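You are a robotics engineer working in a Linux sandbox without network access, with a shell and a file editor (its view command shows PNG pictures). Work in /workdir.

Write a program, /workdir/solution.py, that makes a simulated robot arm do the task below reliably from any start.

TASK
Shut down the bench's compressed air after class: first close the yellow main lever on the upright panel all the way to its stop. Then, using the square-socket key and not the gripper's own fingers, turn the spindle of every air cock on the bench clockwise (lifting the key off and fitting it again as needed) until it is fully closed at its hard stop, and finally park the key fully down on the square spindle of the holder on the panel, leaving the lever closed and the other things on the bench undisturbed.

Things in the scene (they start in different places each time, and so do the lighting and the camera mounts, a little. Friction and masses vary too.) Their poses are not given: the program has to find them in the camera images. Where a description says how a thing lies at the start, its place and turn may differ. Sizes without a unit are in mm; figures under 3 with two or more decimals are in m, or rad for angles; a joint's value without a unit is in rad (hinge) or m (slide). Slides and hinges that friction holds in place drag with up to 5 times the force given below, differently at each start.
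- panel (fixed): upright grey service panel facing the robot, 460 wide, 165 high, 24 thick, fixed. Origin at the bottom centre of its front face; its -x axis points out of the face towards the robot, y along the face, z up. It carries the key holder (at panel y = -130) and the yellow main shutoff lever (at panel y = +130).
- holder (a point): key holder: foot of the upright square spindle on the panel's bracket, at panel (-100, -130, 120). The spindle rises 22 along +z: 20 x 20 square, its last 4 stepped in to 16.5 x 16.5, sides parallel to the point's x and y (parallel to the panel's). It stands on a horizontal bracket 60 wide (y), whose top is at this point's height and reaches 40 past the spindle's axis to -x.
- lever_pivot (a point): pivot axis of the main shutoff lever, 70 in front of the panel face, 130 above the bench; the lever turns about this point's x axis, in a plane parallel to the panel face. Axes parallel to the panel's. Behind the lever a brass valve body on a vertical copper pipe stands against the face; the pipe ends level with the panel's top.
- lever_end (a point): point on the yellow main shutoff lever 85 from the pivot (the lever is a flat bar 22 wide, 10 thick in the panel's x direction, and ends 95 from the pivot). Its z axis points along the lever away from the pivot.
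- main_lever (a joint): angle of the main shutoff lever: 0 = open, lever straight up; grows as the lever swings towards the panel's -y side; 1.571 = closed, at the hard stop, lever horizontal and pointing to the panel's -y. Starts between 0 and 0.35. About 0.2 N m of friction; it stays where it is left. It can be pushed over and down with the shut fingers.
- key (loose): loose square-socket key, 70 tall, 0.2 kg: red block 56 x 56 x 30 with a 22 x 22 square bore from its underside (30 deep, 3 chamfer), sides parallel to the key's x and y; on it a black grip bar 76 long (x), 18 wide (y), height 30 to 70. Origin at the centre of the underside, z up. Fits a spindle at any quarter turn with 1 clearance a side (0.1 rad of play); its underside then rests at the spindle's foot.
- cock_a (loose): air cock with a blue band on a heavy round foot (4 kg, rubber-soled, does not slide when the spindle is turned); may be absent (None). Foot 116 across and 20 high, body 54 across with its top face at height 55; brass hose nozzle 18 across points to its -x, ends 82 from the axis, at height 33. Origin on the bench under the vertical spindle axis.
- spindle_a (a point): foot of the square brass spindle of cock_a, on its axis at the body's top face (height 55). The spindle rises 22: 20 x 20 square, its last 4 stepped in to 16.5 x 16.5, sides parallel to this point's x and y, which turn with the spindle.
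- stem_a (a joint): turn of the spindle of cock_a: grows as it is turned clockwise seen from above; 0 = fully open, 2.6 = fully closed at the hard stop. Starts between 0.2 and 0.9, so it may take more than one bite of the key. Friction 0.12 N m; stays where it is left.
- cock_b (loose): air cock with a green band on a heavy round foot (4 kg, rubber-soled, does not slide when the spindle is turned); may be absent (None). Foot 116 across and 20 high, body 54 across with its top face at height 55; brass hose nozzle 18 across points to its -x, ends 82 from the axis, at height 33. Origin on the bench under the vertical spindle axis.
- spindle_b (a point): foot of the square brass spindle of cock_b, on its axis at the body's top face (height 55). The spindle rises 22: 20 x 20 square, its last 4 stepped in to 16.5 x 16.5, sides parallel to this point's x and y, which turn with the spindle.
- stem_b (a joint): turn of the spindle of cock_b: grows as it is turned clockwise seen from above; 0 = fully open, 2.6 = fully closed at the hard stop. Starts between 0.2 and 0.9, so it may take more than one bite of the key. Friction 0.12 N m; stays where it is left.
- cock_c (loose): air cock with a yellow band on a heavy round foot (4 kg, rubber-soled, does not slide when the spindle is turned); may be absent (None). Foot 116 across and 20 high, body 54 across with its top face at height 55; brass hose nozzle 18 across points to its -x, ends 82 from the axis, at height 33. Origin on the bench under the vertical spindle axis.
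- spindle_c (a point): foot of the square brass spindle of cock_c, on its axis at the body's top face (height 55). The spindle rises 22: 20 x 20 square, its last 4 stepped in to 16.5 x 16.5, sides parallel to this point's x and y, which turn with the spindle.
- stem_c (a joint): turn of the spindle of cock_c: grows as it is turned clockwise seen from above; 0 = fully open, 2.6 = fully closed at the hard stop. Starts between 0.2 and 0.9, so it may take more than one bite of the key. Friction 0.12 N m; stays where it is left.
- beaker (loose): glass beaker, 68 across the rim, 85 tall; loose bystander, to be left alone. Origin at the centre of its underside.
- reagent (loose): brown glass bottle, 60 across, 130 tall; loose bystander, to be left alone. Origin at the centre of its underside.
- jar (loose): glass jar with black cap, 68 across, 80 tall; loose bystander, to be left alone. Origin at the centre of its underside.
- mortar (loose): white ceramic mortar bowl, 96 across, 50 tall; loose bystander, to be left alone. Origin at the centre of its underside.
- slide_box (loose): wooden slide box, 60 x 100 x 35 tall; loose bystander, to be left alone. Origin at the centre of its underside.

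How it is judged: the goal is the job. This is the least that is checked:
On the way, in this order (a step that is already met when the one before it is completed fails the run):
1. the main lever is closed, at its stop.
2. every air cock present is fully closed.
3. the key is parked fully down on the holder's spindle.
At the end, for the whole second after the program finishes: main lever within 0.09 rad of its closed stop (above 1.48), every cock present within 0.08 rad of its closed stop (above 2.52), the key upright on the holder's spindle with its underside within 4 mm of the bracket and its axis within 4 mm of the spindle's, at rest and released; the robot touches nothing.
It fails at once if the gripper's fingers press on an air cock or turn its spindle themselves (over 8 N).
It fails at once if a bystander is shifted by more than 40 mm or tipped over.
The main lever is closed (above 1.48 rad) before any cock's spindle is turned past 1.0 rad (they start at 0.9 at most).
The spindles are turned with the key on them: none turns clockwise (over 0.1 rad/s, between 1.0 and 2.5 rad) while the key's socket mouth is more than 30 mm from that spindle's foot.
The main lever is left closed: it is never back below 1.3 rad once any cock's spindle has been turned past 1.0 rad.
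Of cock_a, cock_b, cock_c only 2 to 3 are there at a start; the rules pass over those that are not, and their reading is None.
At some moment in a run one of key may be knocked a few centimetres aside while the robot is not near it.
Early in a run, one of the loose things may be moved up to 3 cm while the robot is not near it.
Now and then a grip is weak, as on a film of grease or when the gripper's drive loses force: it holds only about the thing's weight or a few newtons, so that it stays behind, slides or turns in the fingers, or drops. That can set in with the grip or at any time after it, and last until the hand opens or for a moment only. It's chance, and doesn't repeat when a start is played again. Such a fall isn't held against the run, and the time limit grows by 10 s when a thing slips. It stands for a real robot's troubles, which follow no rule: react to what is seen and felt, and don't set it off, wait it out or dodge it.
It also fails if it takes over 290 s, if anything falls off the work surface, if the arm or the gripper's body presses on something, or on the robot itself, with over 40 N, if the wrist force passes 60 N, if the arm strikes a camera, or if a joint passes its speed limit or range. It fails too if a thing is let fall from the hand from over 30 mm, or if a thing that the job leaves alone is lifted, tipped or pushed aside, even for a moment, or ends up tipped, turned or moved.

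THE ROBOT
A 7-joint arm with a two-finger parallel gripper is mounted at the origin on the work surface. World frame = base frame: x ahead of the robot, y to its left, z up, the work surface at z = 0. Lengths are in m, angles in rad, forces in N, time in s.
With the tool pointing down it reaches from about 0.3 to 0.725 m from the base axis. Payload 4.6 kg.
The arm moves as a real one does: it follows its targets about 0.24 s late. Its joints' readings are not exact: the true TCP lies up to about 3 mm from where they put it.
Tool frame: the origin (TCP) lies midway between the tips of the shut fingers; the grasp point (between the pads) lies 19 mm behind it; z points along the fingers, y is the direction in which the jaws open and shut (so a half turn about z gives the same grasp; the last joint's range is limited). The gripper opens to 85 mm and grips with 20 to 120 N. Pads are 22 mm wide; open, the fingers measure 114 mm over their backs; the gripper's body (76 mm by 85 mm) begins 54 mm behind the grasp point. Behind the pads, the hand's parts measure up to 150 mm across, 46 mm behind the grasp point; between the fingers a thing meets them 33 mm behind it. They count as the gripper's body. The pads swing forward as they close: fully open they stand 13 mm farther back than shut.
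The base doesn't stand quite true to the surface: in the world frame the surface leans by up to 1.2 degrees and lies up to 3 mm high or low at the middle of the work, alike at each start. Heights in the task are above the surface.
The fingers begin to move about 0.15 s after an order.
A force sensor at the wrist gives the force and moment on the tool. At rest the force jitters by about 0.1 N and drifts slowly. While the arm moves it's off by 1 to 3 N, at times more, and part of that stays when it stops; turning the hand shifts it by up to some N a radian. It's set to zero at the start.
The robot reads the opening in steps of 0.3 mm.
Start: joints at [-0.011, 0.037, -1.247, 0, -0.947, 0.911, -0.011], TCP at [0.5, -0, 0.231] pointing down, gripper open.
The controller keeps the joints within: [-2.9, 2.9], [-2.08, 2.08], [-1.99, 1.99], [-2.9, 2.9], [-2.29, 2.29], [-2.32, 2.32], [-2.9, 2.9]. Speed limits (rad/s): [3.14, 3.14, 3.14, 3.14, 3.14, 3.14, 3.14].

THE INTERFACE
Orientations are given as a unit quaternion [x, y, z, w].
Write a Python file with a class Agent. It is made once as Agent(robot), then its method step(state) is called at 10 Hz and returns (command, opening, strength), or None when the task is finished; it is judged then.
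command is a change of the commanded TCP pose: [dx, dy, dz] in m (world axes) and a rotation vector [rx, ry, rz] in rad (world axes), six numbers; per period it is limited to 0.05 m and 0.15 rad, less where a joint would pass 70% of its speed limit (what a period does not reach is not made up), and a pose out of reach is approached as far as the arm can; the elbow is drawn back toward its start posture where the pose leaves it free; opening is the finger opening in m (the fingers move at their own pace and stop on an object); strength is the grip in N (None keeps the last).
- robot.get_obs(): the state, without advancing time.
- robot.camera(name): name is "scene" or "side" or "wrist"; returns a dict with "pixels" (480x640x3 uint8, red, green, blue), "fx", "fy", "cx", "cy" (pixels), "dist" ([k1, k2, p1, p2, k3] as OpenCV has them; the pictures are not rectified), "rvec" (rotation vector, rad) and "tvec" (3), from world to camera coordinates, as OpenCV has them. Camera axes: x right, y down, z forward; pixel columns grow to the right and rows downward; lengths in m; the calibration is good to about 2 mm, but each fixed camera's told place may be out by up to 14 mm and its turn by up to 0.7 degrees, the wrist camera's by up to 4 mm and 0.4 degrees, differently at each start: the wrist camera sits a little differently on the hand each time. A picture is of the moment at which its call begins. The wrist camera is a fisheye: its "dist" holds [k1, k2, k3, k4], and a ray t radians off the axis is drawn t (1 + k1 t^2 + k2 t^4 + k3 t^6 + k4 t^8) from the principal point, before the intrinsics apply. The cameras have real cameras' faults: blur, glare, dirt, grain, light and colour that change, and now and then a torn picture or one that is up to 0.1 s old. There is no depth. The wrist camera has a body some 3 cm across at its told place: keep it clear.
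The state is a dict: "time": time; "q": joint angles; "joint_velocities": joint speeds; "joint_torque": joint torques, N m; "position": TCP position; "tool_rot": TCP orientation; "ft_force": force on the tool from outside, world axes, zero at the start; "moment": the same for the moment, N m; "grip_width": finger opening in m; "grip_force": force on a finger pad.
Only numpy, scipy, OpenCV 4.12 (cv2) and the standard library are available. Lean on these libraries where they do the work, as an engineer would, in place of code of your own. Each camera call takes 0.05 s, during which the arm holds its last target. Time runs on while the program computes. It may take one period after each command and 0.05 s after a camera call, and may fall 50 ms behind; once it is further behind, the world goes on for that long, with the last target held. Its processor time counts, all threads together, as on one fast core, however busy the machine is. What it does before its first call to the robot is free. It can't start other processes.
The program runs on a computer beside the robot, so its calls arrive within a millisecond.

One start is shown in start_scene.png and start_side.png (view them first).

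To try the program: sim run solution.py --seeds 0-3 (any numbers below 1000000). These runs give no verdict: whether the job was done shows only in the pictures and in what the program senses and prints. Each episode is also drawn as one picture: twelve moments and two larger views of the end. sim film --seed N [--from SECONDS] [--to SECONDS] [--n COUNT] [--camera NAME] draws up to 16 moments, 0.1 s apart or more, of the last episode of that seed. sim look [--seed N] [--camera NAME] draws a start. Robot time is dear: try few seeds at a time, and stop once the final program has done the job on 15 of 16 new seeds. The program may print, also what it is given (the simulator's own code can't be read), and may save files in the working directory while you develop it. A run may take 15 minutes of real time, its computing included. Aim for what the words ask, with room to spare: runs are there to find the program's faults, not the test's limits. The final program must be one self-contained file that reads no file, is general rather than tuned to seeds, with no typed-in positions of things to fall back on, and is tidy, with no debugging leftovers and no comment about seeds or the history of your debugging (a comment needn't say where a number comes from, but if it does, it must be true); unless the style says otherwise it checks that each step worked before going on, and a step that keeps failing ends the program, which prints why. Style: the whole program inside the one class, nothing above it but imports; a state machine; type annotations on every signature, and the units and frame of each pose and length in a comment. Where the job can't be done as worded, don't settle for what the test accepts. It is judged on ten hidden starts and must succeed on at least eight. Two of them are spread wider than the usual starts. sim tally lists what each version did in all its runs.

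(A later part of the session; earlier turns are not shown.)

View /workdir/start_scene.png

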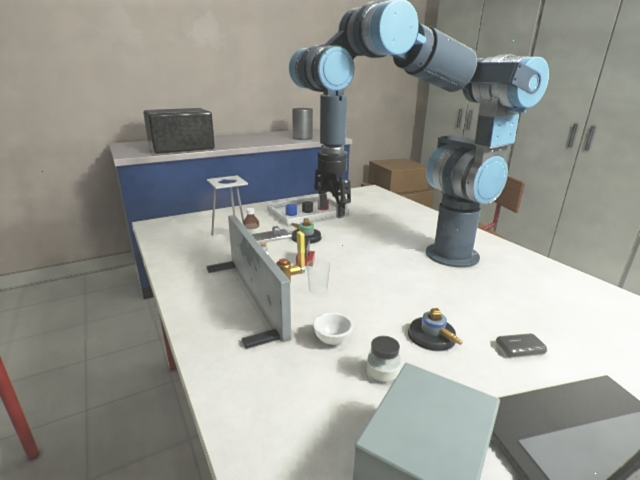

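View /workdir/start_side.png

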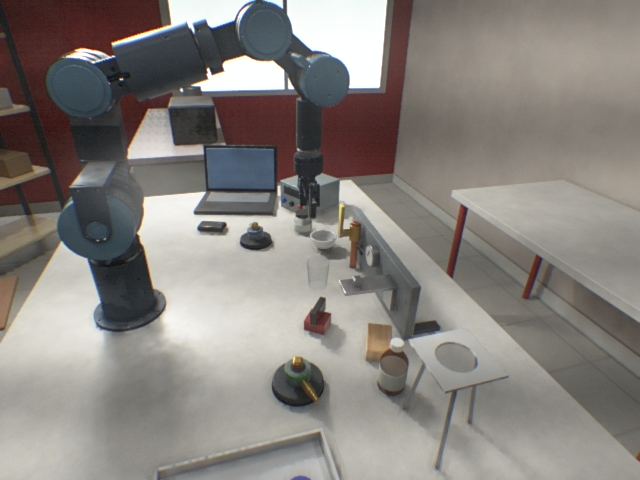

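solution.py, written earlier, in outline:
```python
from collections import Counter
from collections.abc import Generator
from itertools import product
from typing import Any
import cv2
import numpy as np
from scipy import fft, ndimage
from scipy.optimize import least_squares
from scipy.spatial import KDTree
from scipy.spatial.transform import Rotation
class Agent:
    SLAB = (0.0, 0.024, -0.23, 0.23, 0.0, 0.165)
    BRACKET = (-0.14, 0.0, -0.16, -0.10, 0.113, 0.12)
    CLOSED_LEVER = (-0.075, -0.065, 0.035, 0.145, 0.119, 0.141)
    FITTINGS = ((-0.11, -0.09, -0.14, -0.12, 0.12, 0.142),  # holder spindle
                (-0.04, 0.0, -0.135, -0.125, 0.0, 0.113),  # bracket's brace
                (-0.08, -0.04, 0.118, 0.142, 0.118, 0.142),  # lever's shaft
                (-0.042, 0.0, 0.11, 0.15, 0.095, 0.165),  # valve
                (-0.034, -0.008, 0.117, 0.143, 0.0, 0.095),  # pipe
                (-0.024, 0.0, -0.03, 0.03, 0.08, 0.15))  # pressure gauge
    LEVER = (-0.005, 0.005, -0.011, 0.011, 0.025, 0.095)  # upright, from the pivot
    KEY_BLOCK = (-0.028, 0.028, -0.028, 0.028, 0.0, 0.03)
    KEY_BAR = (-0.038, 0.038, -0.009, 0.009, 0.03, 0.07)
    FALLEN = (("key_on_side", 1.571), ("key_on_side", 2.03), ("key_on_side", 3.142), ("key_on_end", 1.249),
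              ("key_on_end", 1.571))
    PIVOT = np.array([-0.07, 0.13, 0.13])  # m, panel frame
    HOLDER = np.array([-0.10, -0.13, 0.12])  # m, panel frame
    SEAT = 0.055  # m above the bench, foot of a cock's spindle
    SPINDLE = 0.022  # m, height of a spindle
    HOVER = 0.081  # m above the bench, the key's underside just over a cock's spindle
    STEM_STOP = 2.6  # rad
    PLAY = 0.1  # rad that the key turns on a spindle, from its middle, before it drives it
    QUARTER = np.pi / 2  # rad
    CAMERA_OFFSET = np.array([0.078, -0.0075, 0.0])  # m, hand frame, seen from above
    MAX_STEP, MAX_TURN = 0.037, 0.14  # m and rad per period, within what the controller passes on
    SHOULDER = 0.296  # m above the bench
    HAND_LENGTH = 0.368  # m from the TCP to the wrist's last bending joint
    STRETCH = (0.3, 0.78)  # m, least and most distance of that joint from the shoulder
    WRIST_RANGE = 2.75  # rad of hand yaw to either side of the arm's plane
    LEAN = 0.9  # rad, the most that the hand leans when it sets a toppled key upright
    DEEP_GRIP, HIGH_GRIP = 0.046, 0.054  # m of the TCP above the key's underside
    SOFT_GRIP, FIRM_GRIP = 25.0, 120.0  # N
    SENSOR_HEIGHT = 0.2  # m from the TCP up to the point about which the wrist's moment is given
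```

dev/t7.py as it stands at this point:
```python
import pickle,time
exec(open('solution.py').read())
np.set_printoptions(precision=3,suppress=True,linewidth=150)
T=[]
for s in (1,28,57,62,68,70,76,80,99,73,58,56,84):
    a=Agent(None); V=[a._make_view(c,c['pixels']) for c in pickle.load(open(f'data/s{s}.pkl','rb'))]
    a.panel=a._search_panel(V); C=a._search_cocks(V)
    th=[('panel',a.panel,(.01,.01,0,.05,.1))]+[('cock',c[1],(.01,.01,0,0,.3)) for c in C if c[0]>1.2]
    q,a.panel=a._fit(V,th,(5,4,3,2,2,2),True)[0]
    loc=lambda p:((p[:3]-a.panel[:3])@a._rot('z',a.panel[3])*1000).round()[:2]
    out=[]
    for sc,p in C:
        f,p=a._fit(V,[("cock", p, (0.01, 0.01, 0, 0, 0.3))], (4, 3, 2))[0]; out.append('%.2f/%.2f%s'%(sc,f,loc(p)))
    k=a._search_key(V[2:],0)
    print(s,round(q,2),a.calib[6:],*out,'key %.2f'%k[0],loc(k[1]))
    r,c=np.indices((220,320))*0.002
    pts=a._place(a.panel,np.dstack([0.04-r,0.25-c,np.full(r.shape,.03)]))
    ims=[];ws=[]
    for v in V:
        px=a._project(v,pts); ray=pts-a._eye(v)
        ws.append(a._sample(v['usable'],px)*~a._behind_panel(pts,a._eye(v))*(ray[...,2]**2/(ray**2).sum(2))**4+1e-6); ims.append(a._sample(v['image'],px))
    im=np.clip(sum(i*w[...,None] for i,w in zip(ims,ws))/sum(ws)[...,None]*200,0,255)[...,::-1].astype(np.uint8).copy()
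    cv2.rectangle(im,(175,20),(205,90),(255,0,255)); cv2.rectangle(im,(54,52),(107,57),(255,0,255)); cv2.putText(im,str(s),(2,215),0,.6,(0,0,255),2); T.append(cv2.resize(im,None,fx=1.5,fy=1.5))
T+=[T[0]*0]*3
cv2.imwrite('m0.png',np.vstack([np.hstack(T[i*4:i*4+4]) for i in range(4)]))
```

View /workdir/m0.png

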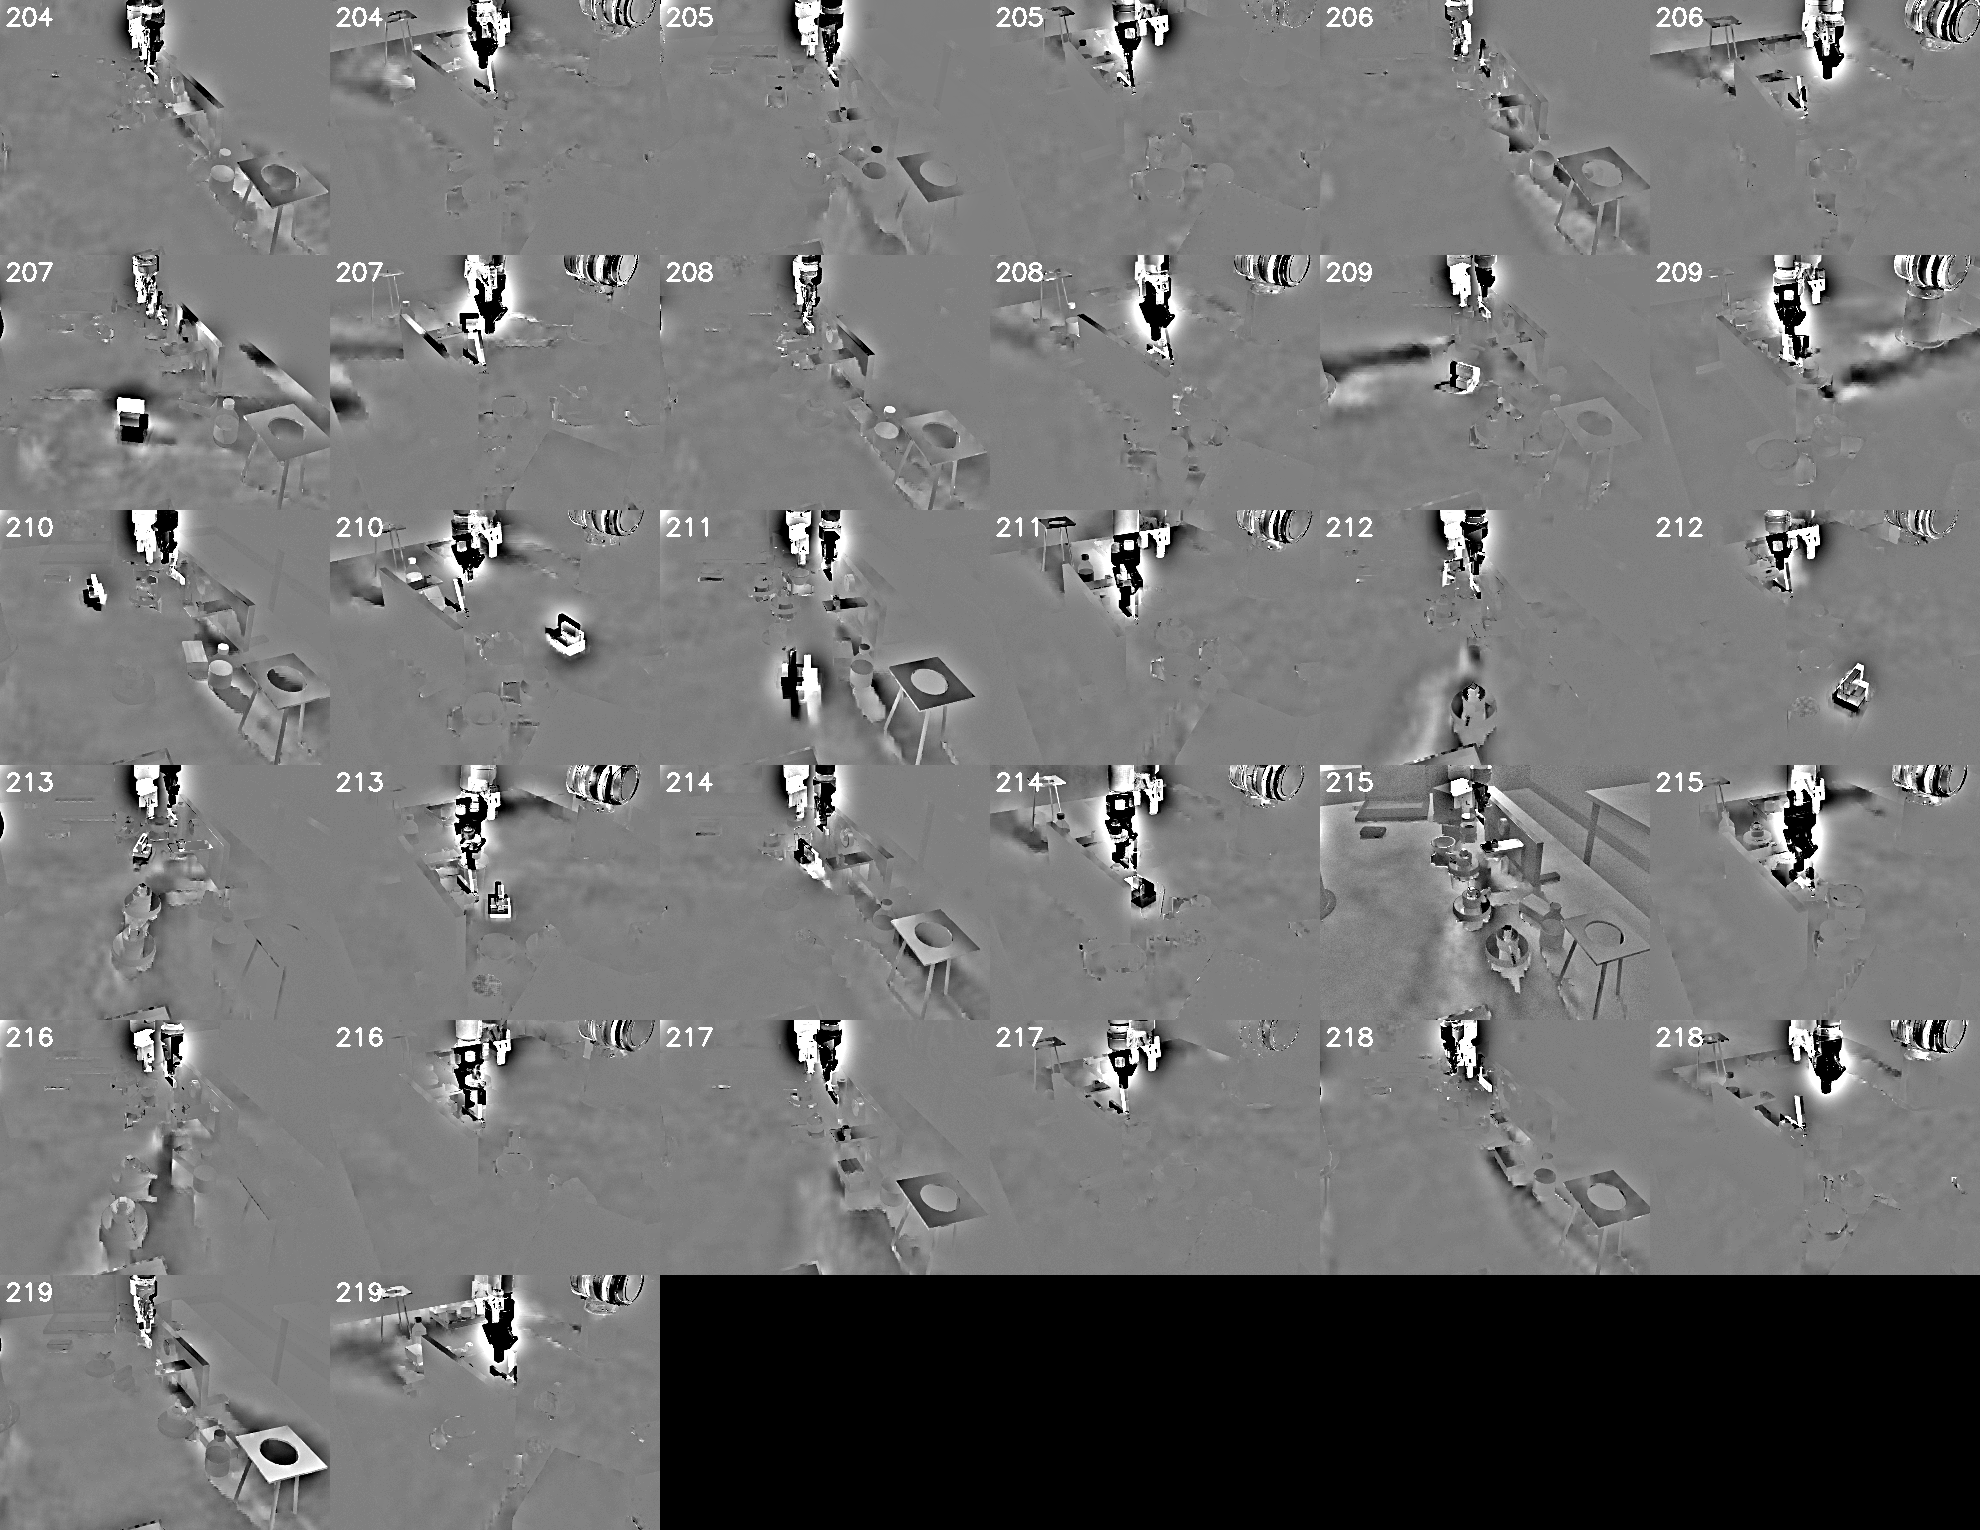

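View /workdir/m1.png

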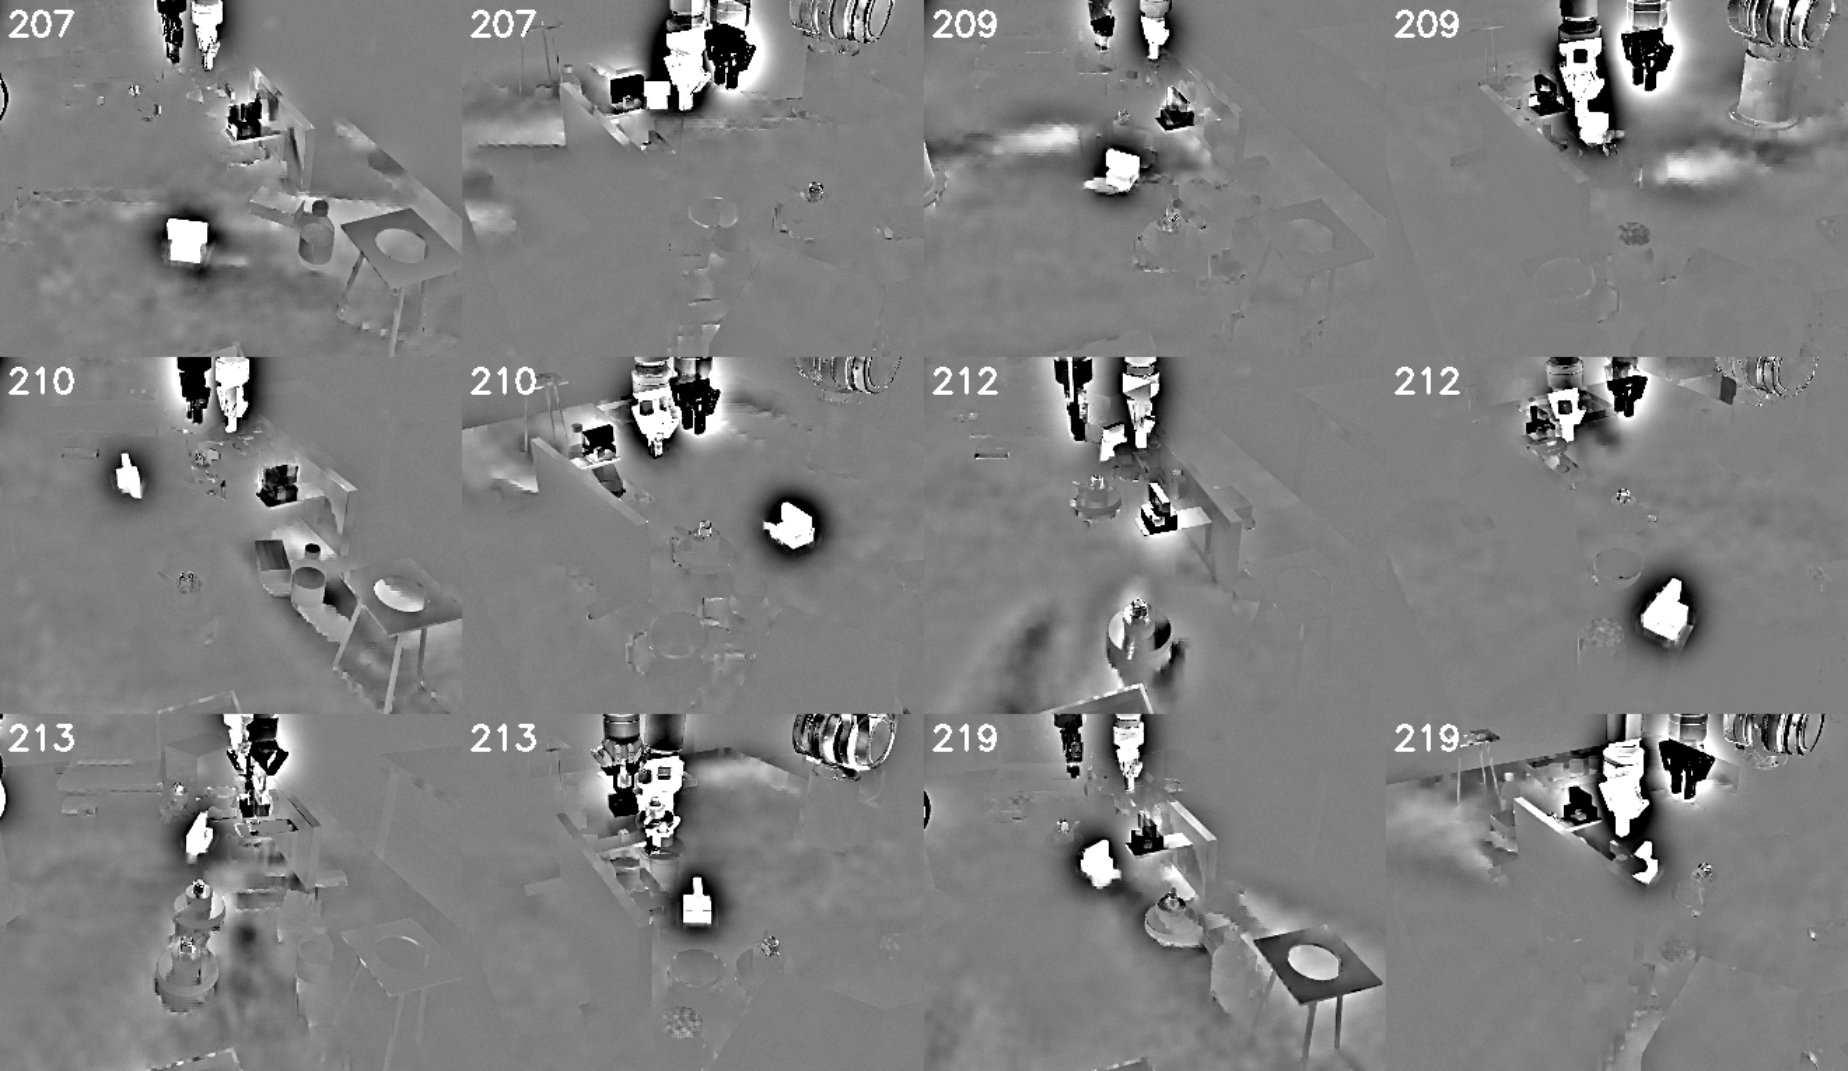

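```bash
cd /workdir && cat > dev/stoptail3.py <<'E'

Logged=Agent
class Agent(Logged):
    def step(s,st):
        r=super().step(st)
        if r is not None and s.tag=='grasp_key':
            pickle.dump((s.shots,s.log),open(s.name,'wb')); print(s.name); return None
        return r
E
cat dev/run.py dev/stoptail3.py > dev/stop.py; sim run dev/stop.py --seeds 206 | cut -c1-220
cat > dev/prep.py <<'E'
# one record per distinct start: raw views, calibration, panel, cocks, key
import pickle,glob,os,sys,numpy as np
sys.path.insert(0,'.')
from solution import Agent
from multiprocessing import Pool
def one(f):
    d=pickle.load(open(f,'rb')); sh=d[0] if isinstance(d,tuple) else d
    if not isinstance(sh[0],dict) or len(sh)<6: return
    a=Agent(None); V=[a._make_view(c,c['pixels']) for c in sh[:6]]
    def sweep():
        return V; yield
    def mc(p,*x):
        return 0.7,p,None; yield
    a._sweep=sweep; a._resync=lambda:0; a._measure_cock=mc; a.obs={'time':0}
    list(a._survey())
    extra=[]
    for c in sh[6:]:
        if c.get('tag') in('survey','close_lever','find_key'): extra.append(c)
        else: break
    keep=lambda c:{k:c[k] for k in 'pixels fx fy cx cy dist rvec tvec'.split()}
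    return dict(f=f,shots=[keep(c) for c in sh[:6]],extra=[keep(c) for c in extra[-3:]],calib=a.calib,panel=a.panel,cocks=a.cocks,key=a.key)
if __name__=='__main__':
    R=[r for r in Pool().map(one,sorted(glob.glob('data/r_*.pkl'),key=os.path.getmtime)[::-1]+glob.glob('data/s[0-9]*.pkl')) if r]; U=[]
    for r in R:
        if all(np.abs(r['panel'][[0,1,3]]-u['panel'][[0,1,3]]).max()>.003 for u in U): U.append(r)
    print(len(R),len(U)); pickle.dump(U,open('data/starts.pkl','wb'))
E
export OMP_NUM_THREADS=1 OPENBLAS_NUM_THREADS=1; time python3 dev/prep.py
```

```text
seed 206: ran (34.72 s, 2.67 s of it while the program computed)
  peaks (forces smoothed over 0.04 s; joint_speed as a share of its limit): {'wrist_N': 25.0, 'joint_speed': 0.49}
  printed:
    0 survey -> close_lever [ 0.6692 -0.0122  0.     -0.0507  0.3072] calib [ 0.0016 -0.0015 -0.0011 -0.0003 -0.0029  0.0003 -0.0051  0.0019  0.0006] cocks [[-0.097, 0.023], [-0.252, -0.155]]
    29 s: lever closed: stop felt, seen at 1.55 rad; 2 cocks to close
    14 close_lever -> find_key 1.553
    29 find_key -> grasp_key [ 0.5439 -0.214   0.      2.2178  0.    ] (0.95, 'key', array([ 0.5439, -0.214 ,  0.    ,  2.2178,  0.    ]))
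    skew {'plain': False, 'opening': np.float64(0.037834339768207825), 'grip': array([ 0.   ,  0.   , -0.054]), 'way_in': [array([ 0.5439, -0.214 ,  0.225 , -1.2238,  0.    ,  0.    ]), array([ 0.5439, -0.214 ,  0.076 , 
    /workdir/data/r_223111701147.pkl
seed 206 drawn, picture: /workdir/pics/film_86_206.png
1 run
62 33

real	0m43.749s
user	2m39.301s
sys	0m7.448s
```

```bash
cd /workdir && cat > dev/t14.py <<'E'
import pickle,sys,numpy as np,cv2
sys.path.insert(0,'.')
from solution import Agent
from multiprocessing import Pool
U=pickle.load(open('data/starts.pkl','rb'))
def load(u):
    a=Agent(None); a.__dict__.update({k:u[k] for k in('calib','panel','cocks','key')}); return a,[a._make_view(c,c['pixels']) for c in u['shots']+u['extra']]
def old(a,V):
    maps={h:a._top_maps(V[:6],h) for h in(0.003,0.085)}; circle=np.exp(2j*np.pi*np.arange(64)/64)
    L=[(maps[h][n],r*circle,.5*circle**2,2) for r,h in((0.0335,0.085),(0.0265,0.003)) for n in('edge','faint')]
    sc,yaw=a._correlate(L,np.zeros(1))
    for o,d in [(c['pose'],.088) for c in a.cocks]+[(a.key,.062)]: sc[abs(a._map_places()-complex(*o[:2]))<d]=-1
    return a._peaks(sc,yaw,.85,3)
def tile(a,V,P,i):
    v=V[3] if len(sys.argv)<2 else V[int(sys.argv[1])]
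    im=np.clip((v['image'][...,::-1]-1)*450+170,0,255).astype(np.uint8).copy(); im=cv2.resize(im,None,fx=2,fy=2)
    for k,(s,p) in enumerate(P):
        c=[(0,0,255),(255,0,0),(0,200,0)][k]; q=a._project(v,a._place(p,a._rim_edges(.042,.085,16,1)[:,0]))*2
        for x in q: cv2.circle(im,tuple(x.astype(int)),2,c,-1)
    im=cv2.resize(im[160:540,400:900],(330,250),interpolation=cv2.INTER_AREA)
    cv2.putText(im,'%d '%i+' '.join('%.2f'%s for s,_ in P),(2,245),0,.6,(200,0,200),2); return im
def one(i):
    a,V=load(U[i]); return tile(a,V,old(a,V),i)
def show(T):
    T+=[T[0]*0]*(-len(T)%6); cv2.imwrite('m0.png',np.vstack([np.hstack(T[i:i+6]) for i in range(0,len(T),6)]))
if __name__=='__main__': show(Pool().map(one,range(len(U))))
E
export OMP_NUM_THREADS=1 OPENBLAS_NUM_THREADS=1; python3 dev/t14.py 0
```

View /workdir/m0.png

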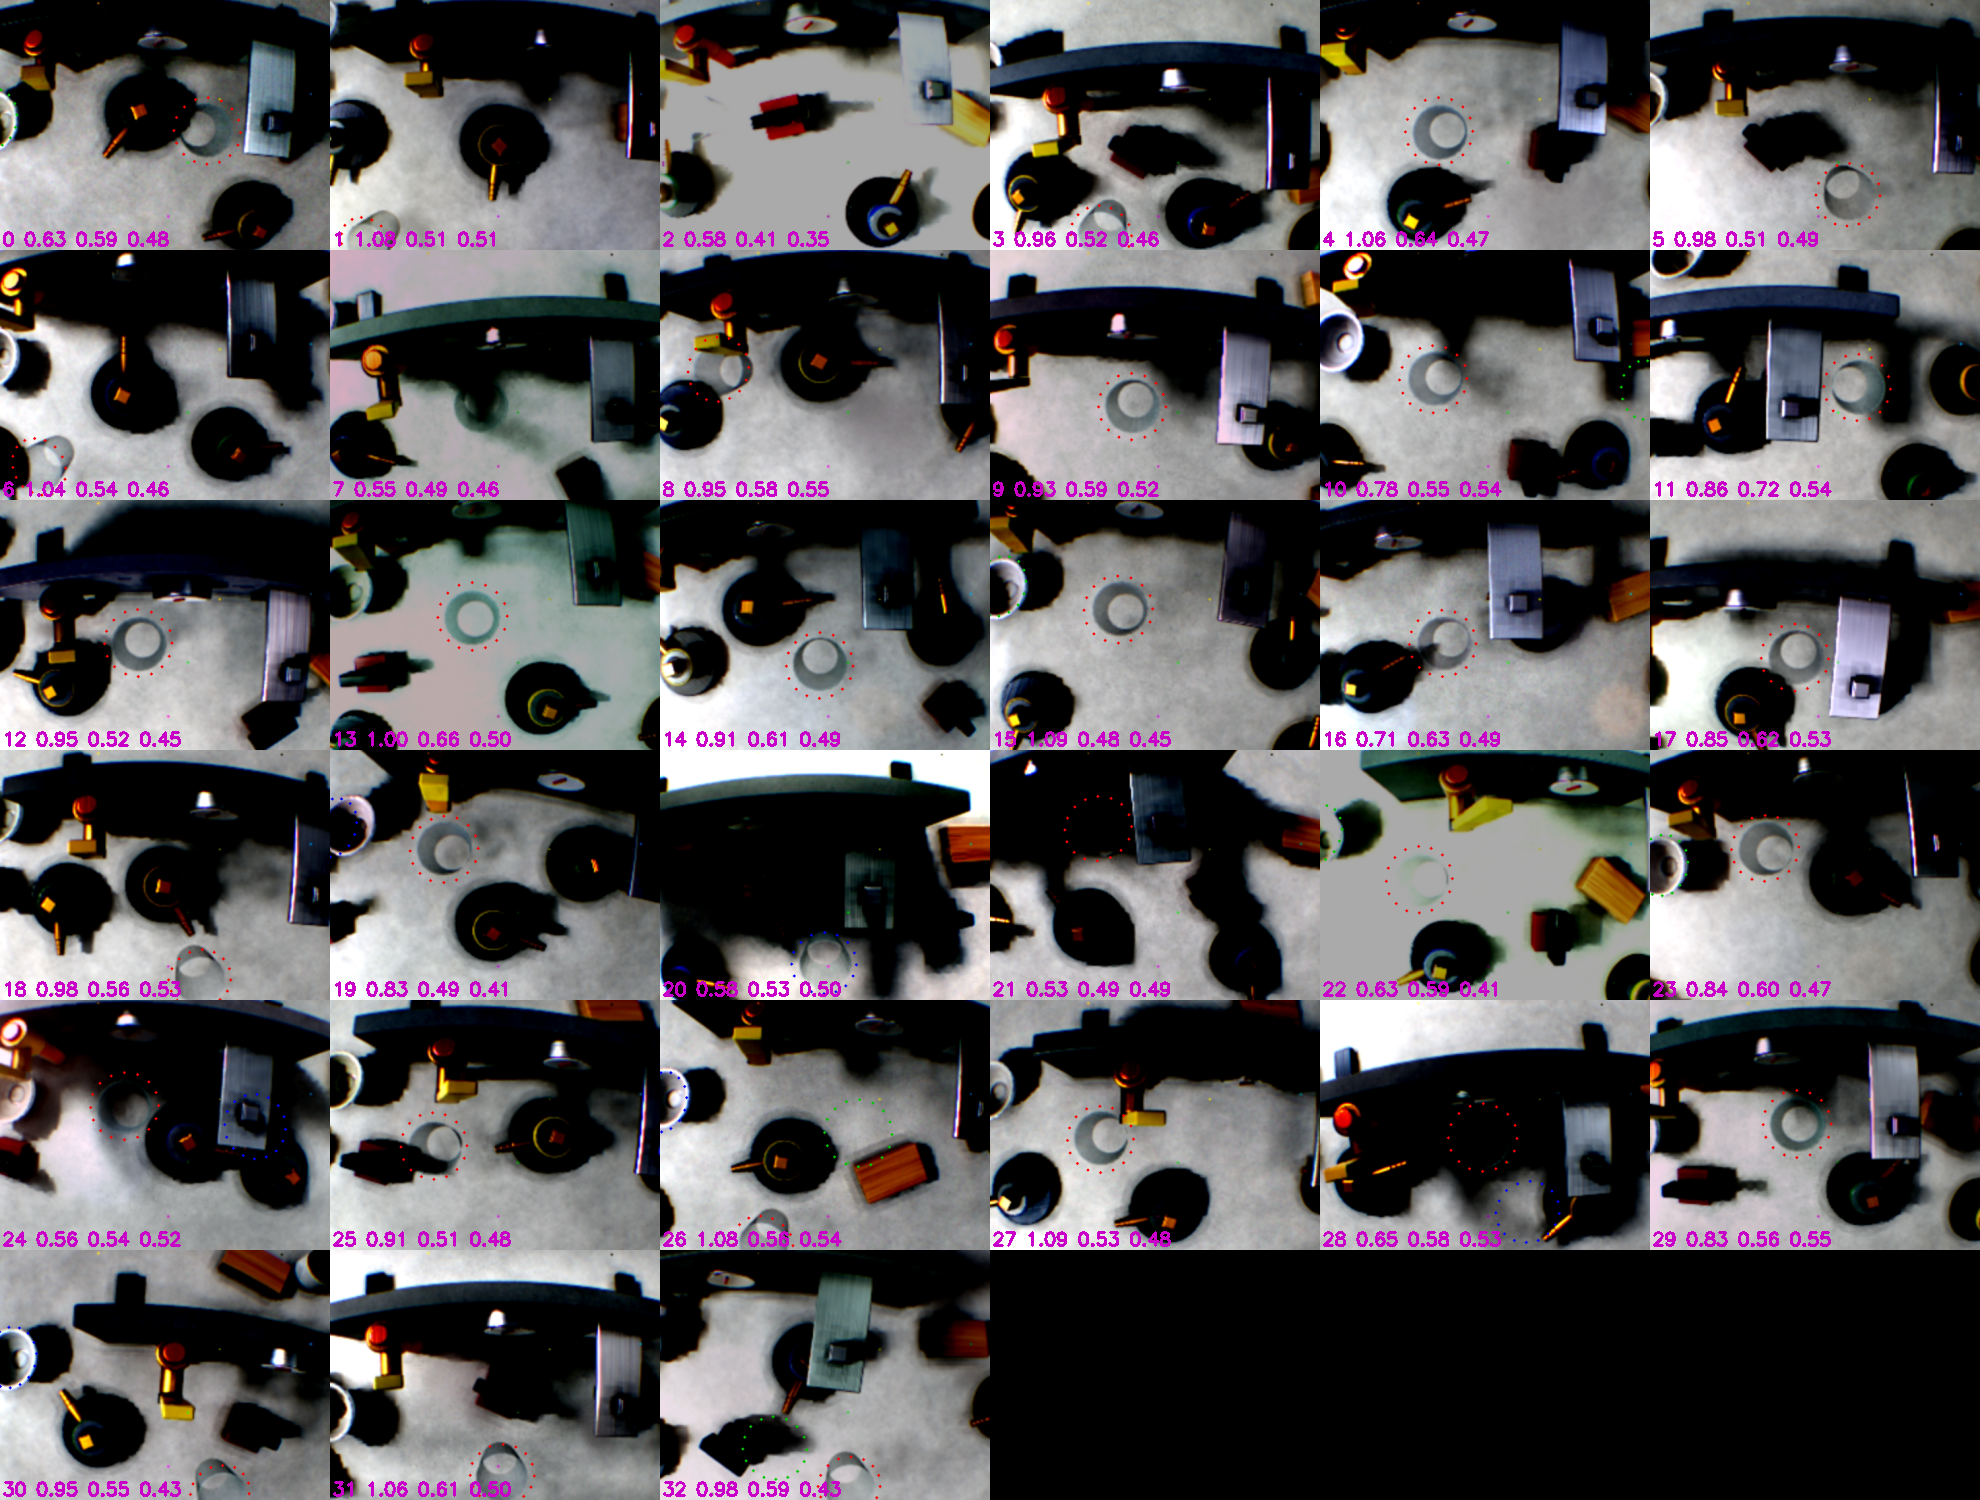

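```bash
cd /workdir && cat > dev/t15.py <<'E'
import sys; sys.argv=['x','0']
exec(open('dev/t14.py').read().split("if __name__")[0])
def maps(a,V,h,soft,strong):
    P=a._map_places(); pts=np.dstack([P.real,P.imag,np.full(a.MAP_SHAPE,h)]); S=E=0; W=.1
    for v in V:
        px,ray=a._project(v,pts),pts-a._eye(v); w=a._sample(v['usable'],px)*(ray[...,2]**2/(ray**2).sum(2))**2*~a._behind_panel(pts,a._eye(v))
        gx,gy=np.gradient(cv2.GaussianBlur(a._sample(v['log'],px),(0,0),1.)); g=gx+1j*gy; p=gx**2+gy**2
        S=S+w*g/np.sqrt(p+soft**2)/(1+p/strong**2); E=E+w*g**2/(p+soft**2)/(1+p/strong**2); W=W+w
    return (S/W).astype(np.complex64),(E/W).astype(np.complex64)
def one(i):
    a,V=load(U[i]); c=np.exp(2j*np.pi*np.arange(64)/64); out=[]
    B=a._search_bystanders(V[:6])
    ref=None
    for n,soft,strong,ws,we in((6,.004,.1,0,1),(6,.004,.1,1,0),(6,.004,.05,1,1),(9,.004,.1,0,1),(9,.004,.1,1,0),(9,.004,.05,1,1),(9,.002,.05,1,1)):
        (S1,E1),(S0,E0)=maps(a,V[:n],.085,soft,strong),maps(a,V[:n],.003,soft,strong)
        sc,yaw=a._correlate([(S1,.0335*c,ws*c,1),(S0,.0265*c,-ws*c,1),(E1,.0335*c,we*c*c,2),(E0,.0265*c,we*c*c,2)],np.zeros(1))
        for o,d in [(k['pose'],.08) for k in a.cocks]+[(a.key,.05)]: sc[abs(a._map_places()-complex(*o[:2]))<d]=-1
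        out.append(a._peaks(sc,yaw,.85,3))
    return out,tile(a,V,out[5],i)
if __name__=='__main__':
    R=Pool().map(one,range(len(U))); show([r[1] for r in R])
    for i,(o,_) in enumerate(R):
        ref=o[5][0][1]; print('%2d'%i,len(U[i]['extra']),ref[:2].round(3),' | '.join('%.2f/%.2f%s'%(p[0][0],p[1][0],' ' if np.linalg.norm(p[0][1][:2]-ref[:2])<.01 else '*') for p in o))
E
export OMP_NUM_THREADS=1 OPENBLAS_NUM_THREADS=1; python3 dev/t15.py
```

```text
 0 3 [ 0.308 -0.396] 0.63/0.44* | 0.74/0.72* | 0.87/0.86  | 0.59/0.45* | 0.72/0.67  | 0.88/0.88  | 1.12/1.07 
 1 3 [0.395 0.171] 1.22/0.61  | 0.77/0.72* | 1.24/1.01  | 1.08/0.60  | 0.71/0.69* | 1.05/0.89  | 1.11/1.08*
 2 3 [0.689 0.414] 0.51/0.45* | 0.84/0.82* | 1.14/1.09  | 0.49/0.45* | 0.86/0.82  | 1.17/1.02  | 1.34/1.16 
 3 3 [0.407 0.057] 1.07/0.57  | 0.78/0.75* | 1.25/1.07  | 1.16/0.52  | 0.77/0.72* | 1.37/1.04  | 1.41/1.09 
 4 3 [0.551 0.045] 1.20/0.59  | 0.89/0.83* | 1.45/1.12  | 1.19/0.50  | 0.94/0.81* | 1.35/1.12  | 1.38/1.35 
 5 3 [0.248 0.513] 1.03/0.55* | 0.93/0.85  | 1.30/1.22  | 1.09/0.55* | 0.93/0.85  | 1.30/1.20  | 1.42/1.33 
 6 3 [0.302 0.495] 1.08/0.59* | 0.87/0.80  | 1.29/1.14  | 1.06/0.53* | 0.87/0.68  | 1.28/1.14  | 1.46/1.39 
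 7 3 [0.26  0.114] 0.55/0.50* | 0.68/0.66* | 0.89/0.87* | 0.47/0.45* | 0.74/0.67  | 0.89/0.88  | 1.16/1.07 
 8 3 [ 0.62  -0.228] 1.01/0.65* | 0.85/0.84  | 1.33/1.09  | 0.95/0.62* | 0.85/0.84  | 1.33/1.04  | 1.43/1.10 
 9 3 [0.515 0.015] 1.07/0.55  | 0.81/0.78* | 1.24/0.94  | 1.04/0.55  | 0.81/0.74* | 1.15/0.93  | 1.18/1.06 
10 3 [ 0.26  -0.279] 0.83/0.62* | 0.84/0.81  | 1.07/1.06  | 0.83/0.58* | 0.88/0.80  | 1.14/1.01  | 1.31/1.18 
11 3 [0.239 0.519] 0.91/0.61* | 0.83/0.79  | 1.05/1.03  | 0.87/0.59* | 0.83/0.78  | 1.05/1.01  | 1.18/1.14 
12 3 [0.53  0.015] 1.00/0.55  | 0.75/0.74* | 1.28/0.97  | 0.92/0.54  | 0.70/0.68* | 1.10/0.91  | 1.12/1.04 
13 3 [0.563 0.012] 1.26/0.54  | 0.99/0.76* | 1.55/1.22  | 1.19/0.52  | 0.94/0.71* | 1.44/1.14  | 1.54/1.28 
14 3 [ 0.506 -0.012] 1.02/0.55  | 0.81/0.79  | 1.36/1.11  | 0.97/0.52  | 0.78/0.77* | 1.18/1.18  | 1.38/1.24*
15 3 [0.575 0.03 ] 1.21/0.47  | 1.02/0.86* | 1.34/1.16  | 1.20/0.45  | 1.07/0.87* | 1.33/1.23  | 1.36/1.31 
16 3 [ 0.707 -0.306] 0.83/0.55* | 1.01/0.75  | 1.21/1.10  | 0.79/0.54* | 1.02/0.74  | 1.21/0.98  | 1.29/1.22 
17 3 [0.512 0.006] 0.97/0.49  | 0.88/0.77  | 1.33/1.05  | 0.90/0.51  | 0.73/0.68  | 1.20/1.10  | 1.36/1.23*
18 3 [ 0.419 -0.063] 1.13/0.58  | 0.78/0.74* | 1.41/0.93  | 1.10/0.55  | 0.77/0.71* | 1.36/0.90  | 1.39/1.09 
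19 3 [ 0.32  -0.222] 0.90/0.51* | 0.77/0.74* | 1.03/1.02  | 0.91/0.45* | 0.74/0.72* | 1.02/1.01  | 1.28/1.20*
20 3 [0.356 0.483] 0.73/0.61* | 0.86/0.74* | 1.08/1.00  | 0.55/0.52* | 0.86/0.74* | 1.03/1.00  | 1.21/1.17*
21 3 [ 0.338 -0.114] 0.62/0.57* | 0.76/0.73* | 1.01/0.94  | 0.62/0.55* | 0.76/0.67* | 0.97/0.92  | 1.13/1.07 
22 3 [0.554 0.066] 0.95/0.52  | 0.70/0.67* | 1.39/0.83  | 0.91/0.53  | 0.67/0.66* | 1.17/0.84  | 1.30/0.98 
23 3 [ 0.683 -0.393] 0.90/0.54* | 0.99/0.75  | 1.14/1.02  | 0.95/0.53* | 0.98/0.79  | 1.13/1.11  | 1.27/1.24*
24 0 [ 0.506 -0.528] 0.64/0.54* | 0.80/0.74  | 1.12/0.97  | 0.64/0.54* | 0.80/0.74  | 1.12/0.97  | 1.35/1.15 
25 0 [0.317 0.369] 0.95/0.56* | 0.81/0.79* | 1.04/1.04  | 0.95/0.56* | 0.81/0.79* | 1.04/1.04  | 1.27/1.23*
26 0 [0.395 0.072] 1.16/0.82  | 0.80/0.77* | 1.30/1.08  | 1.16/0.82  | 0.80/0.77* | 1.30/1.08  | 1.33/1.21 
27 0 [0.536 0.051] 1.12/0.48  | 0.76/0.68* | 1.33/0.92  | 1.12/0.48  | 0.76/0.68* | 1.33/0.92  | 1.36/1.13 
28 0 [ 0.437 -0.075] 0.77/0.69  | 0.82/0.75* | 1.20/1.04  | 0.77/0.69  | 0.82/0.75* | 1.20/1.04  | 1.26/1.23 
29 0 [ 0.482 -0.228] 0.81/0.54* | 0.71/0.71* | 0.95/0.91  | 0.81/0.54* | 0.71/0.71* | 0.95/0.91  | 1.17/1.12*
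30 0 [ 0.401 -0.093] 1.09/0.52  | 0.83/0.80* | 1.22/1.12  | 1.09/0.52  | 0.83/0.80* | 1.22/1.12  | 1.31/1.30*
31 0 [ 0.419 -0.024] 1.18/0.67  | 0.77/0.76* | 1.42/1.13  | 1.18/0.67  | 0.77/0.76* | 1.42/1.13  | 1.45/1.27 
32 0 [ 0.407 -0.048] 1.15/0.49  | 1.11/0.74* | 1.43/1.26  | 1.15/0.49  | 1.11/0.74* | 1.43/1.26  | 1.49/1.31
```

```bash
cd /workdir && cat > dev/t16.py <<'E'
exec(open('dev/t15.py').read().split("def one(i):\n    a,V=load(U[i]); c=")[0])
def mp(a,V,h,soft,strong,sat,sig=1.):
    P=a._map_places(); pts=np.dstack([P.real,P.imag,np.full(a.MAP_SHAPE,h)]); E=0; W=.1
    for v in V:
        px,ray=a._project(v,pts),pts-a._eye(v); w=a._sample(v['usable'],px)*(ray[...,2]**2/(ray**2).sum(2))**2*~a._behind_panel(pts,a._eye(v))
        gx,gy=np.gradient(cv2.GaussianBlur(a._sample(v['log'],px),(0,0),sig)); g=gx+1j*gy; p=gx**2+gy**2
        if sat: w=w*np.clip(p/.0007**2,.1,1)
        E=E+w*g**2/(p+soft**2)/(1+p/strong**2); W=W+w
    return (E/W).astype(np.complex64)
def one(i):
    a,V=load(U[i]); c=np.exp(2j*np.pi*np.arange(64)/64); out=[]
    for n,soft,strong,sat,sig in((6,.004,.1,0,1),(6,.002,.1,0,1),(6,.002,.05,1,1),(6,.002,.05,1,.6),(9,.002,.05,1,.6),(9,.001,.03,1,.6),(9,.004,.05,1,.6)):
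        sc,yaw=a._correlate([(mp(a,V[:n],h,soft,strong,sat,sig),r*c,c*c,2) for r,h in((.0335,.085),(.0265,.003))],np.zeros(1))
        for o,d in [(k['pose'],.08) for k in a.cocks]+[(a.key,.05)]: sc[abs(a._map_places()-complex(*o[:2]))<d]=-1
        out.append(a._peaks(sc,yaw,.85,3))
    return out,tile(a,V,out[4],i)
if __name__=='__main__':
    R=Pool().map(one,range(len(U))); show([r[1] for r in R])
    for i,(o,_) in enumerate(R):
        ref=o[4][0][1]; print('%2d'%i,len(U[i]['extra']),ref[:2].round(3),' | '.join('%.2f/%.2f%s'%(p[0][0],p[1][0],' ' if np.linalg.norm(p[0][1][:2]-ref[:2])<.01 else '*') for p in o))
    for p in R[2][0]: print([(round(s,2),q[:2].round(3).tolist()) for s,q in p])
E
export OMP_NUM_THREADS=1 OPENBLAS_NUM_THREADS=1; python3 dev/t16.py
```

```text
 0 3 [ 0.371 -0.372] 0.63/0.44* | 0.64/0.55* | 0.53/0.49* | 0.49/0.45  | 0.44/0.43  | 0.46/0.42  | 0.38/0.38*
 1 3 [0.398 0.171] 1.22/0.61  | 1.23/0.65  | 0.87/0.55  | 0.74/0.56  | 0.66/0.53  | 0.55/0.46* | 0.65/0.49 
 2 3 [ 0.677 -0.252] 0.51/0.45* | 0.52/0.50* | 0.51/0.48  | 0.49/0.45  | 0.47/0.42  | 0.51/0.41  | 0.38/0.37 
 3 3 [0.407 0.057] 1.07/0.57  | 1.10/0.60  | 0.83/0.52  | 0.75/0.49  | 0.77/0.49  | 0.55/0.54* | 0.75/0.42 
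 4 3 [0.551 0.045] 1.20/0.59  | 1.23/0.68  | 0.93/0.60  | 0.85/0.59  | 0.84/0.49  | 0.58/0.50  | 0.81/0.44 
 5 3 [ 0.47  -0.063] 1.03/0.55  | 1.04/0.62  | 0.72/0.58  | 0.64/0.56  | 0.66/0.56  | 0.60/0.54* | 0.65/0.49 
 6 3 [0.437 0.153] 1.08/0.59  | 1.09/0.63  | 0.77/0.62  | 0.68/0.54  | 0.70/0.54  | 0.56/0.54* | 0.68/0.44 
 7 3 [ 0.242 -0.204] 0.55/0.50* | 0.60/0.52* | 0.51/0.49* | 0.50/0.44* | 0.42/0.42  | 0.48/0.44* | 0.36/0.32*
 8 3 [ 0.62  -0.228] 1.01/0.65* | 1.02/0.71* | 0.71/0.63* | 0.60/0.59  | 0.59/0.57  | 0.52/0.49  | 0.56/0.54*
 9 3 [0.515 0.018] 1.07/0.55  | 1.09/0.56  | 0.82/0.54  | 0.70/0.50  | 0.69/0.48  | 0.51/0.49* | 0.67/0.41 
10 3 [ 0.233 -0.318] 0.83/0.62* | 0.84/0.66* | 0.62/0.61* | 0.55/0.54* | 0.54/0.52  | 0.54/0.52  | 0.51/0.46*
11 3 [ 0.287 -0.207] 0.91/0.61* | 0.93/0.64* | 0.64/0.63* | 0.63/0.60* | 0.60/0.59  | 0.64/0.54  | 0.58/0.49*
12 3 [0.53  0.015] 1.00/0.55  | 1.02/0.64  | 0.74/0.61  | 0.65/0.58  | 0.62/0.53  | 0.54/0.49* | 0.61/0.48 
13 3 [0.566 0.018] 1.26/0.54  | 1.32/0.56  | 1.05/0.43  | 0.96/0.42  | 0.92/0.39  | 0.70/0.35  | 0.88/0.38 
14 3 [ 0.509 -0.006] 1.02/0.55  | 1.04/0.57  | 0.78/0.56  | 0.69/0.53  | 0.66/0.50  | 0.48/0.48* | 0.64/0.44 
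15 3 [0.575 0.03 ] 1.21/0.47  | 1.23/0.55  | 0.88/0.52  | 0.81/0.52  | 0.80/0.45  | 0.55/0.47  | 0.78/0.38 
16 3 [0.533 0.036] 0.83/0.55  | 0.85/0.57  | 0.63/0.48  | 0.61/0.42  | 0.60/0.43  | 0.46/0.42* | 0.58/0.37 
17 3 [0.512 0.006] 0.97/0.49  | 0.99/0.54  | 0.74/0.53  | 0.67/0.54  | 0.63/0.52  | 0.51/0.50* | 0.61/0.43 
18 3 [ 0.419 -0.063] 1.13/0.58  | 1.16/0.65  | 0.90/0.64  | 0.80/0.59  | 0.77/0.59  | 0.66/0.53* | 0.76/0.43 
19 3 [0.584 0.045] 0.90/0.51  | 0.92/0.59  | 0.63/0.57  | 0.59/0.52  | 0.62/0.51  | 0.53/0.47* | 0.60/0.46 
20 3 [0.383 0.051] 0.73/0.61  | 0.83/0.62  | 0.79/0.54  | 0.73/0.52  | 0.54/0.52  | 0.52/0.51  | 0.48/0.48*
21 3 [ 0.482 -0.54 ] 0.62/0.57  | 0.65/0.59  | 0.60/0.59  | 0.61/0.54  | 0.60/0.54  | 0.57/0.57* | 0.57/0.42 
22 3 [0.554 0.066] 0.95/0.52  | 1.04/0.53  | 0.99/0.46  | 1.03/0.44  | 0.96/0.45  | 0.82/0.52  | 0.89/0.37 
23 3 [0.596 0.048] 0.90/0.54  | 0.91/0.58  | 0.66/0.58  | 0.62/0.52  | 0.63/0.50  | 0.53/0.50* | 0.62/0.39 
24 0 [0.578 0.033] 0.64/0.54  | 0.65/0.61  | 0.59/0.51* | 0.59/0.51  | 0.59/0.51  | 0.55/0.52* | 0.57/0.44 
25 0 [ 0.365 -0.063] 0.95/0.56* | 0.96/0.57* | 0.66/0.56* | 0.61/0.56  | 0.61/0.56  | 0.63/0.56  | 0.55/0.49*
26 0 [0.395 0.069] 1.16/0.82  | 1.17/0.91  | 0.86/0.83  | 0.72/0.70  | 0.72/0.70  | 0.60/0.51* | 0.70/0.64 
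27 0 [0.539 0.051] 1.12/0.48  | 1.13/0.54  | 0.82/0.53  | 0.71/0.52  | 0.71/0.52  | 0.57/0.49* | 0.70/0.41 
28 0 [ 0.437 -0.075] 0.77/0.69  | 0.80/0.70  | 0.69/0.53  | 0.62/0.55  | 0.62/0.55  | 0.58/0.52* | 0.60/0.47 
29 0 [ 0.536 -0.381] 0.81/0.54* | 0.82/0.62* | 0.60/0.59* | 0.52/0.50  | 0.52/0.50  | 0.51/0.51* | 0.48/0.46*
30 0 [ 0.395 -0.093] 1.09/0.52  | 1.11/0.61  | 0.84/0.60  | 0.74/0.55  | 0.74/0.55  | 0.55/0.51* | 0.72/0.47 
31 0 [ 0.425 -0.027] 1.18/0.67  | 1.20/0.68  | 0.83/0.58  | 0.71/0.57  | 0.71/0.57  | 0.50/0.46* | 0.70/0.55 
32 0 [ 0.407 -0.048] 1.15/0.49  | 1.17/0.53  | 0.91/0.51  | 0.81/0.48  | 0.81/0.48  | 0.60/0.49  | 0.78/0.43 
[(0.51, [0.623, -0.345]), (0.45, [0.473, 0.156]), (0.43, [0.698, 0.405])]
[(0.52, [0.623, -0.345]), (0.5, [0.698, 0.408]), (0.48, [0.476, 0.156])]
[(0.51, [0.677, -0.252]), (0.48, [0.698, 0.408]), (0.48, [0.473, 0.153])]
[(0.49, [0.677, -0.252]), (0.45, [0.698, 0.405]), (0.42, [0.473, 0.153])]
[(0.47, [0.677, -0.252]), (0.42, [0.698, 0.405]), (0.4, [0.473, 0.153])]
[(0.51, [0.674, -0.252]), (0.41, [0.476, 0.153]), (0.4, [0.698, 0.405])]
[(0.38, [0.677, -0.255]), (0.37, [0.698, 0.405]), (0.35, [0.473, 0.156])]
```

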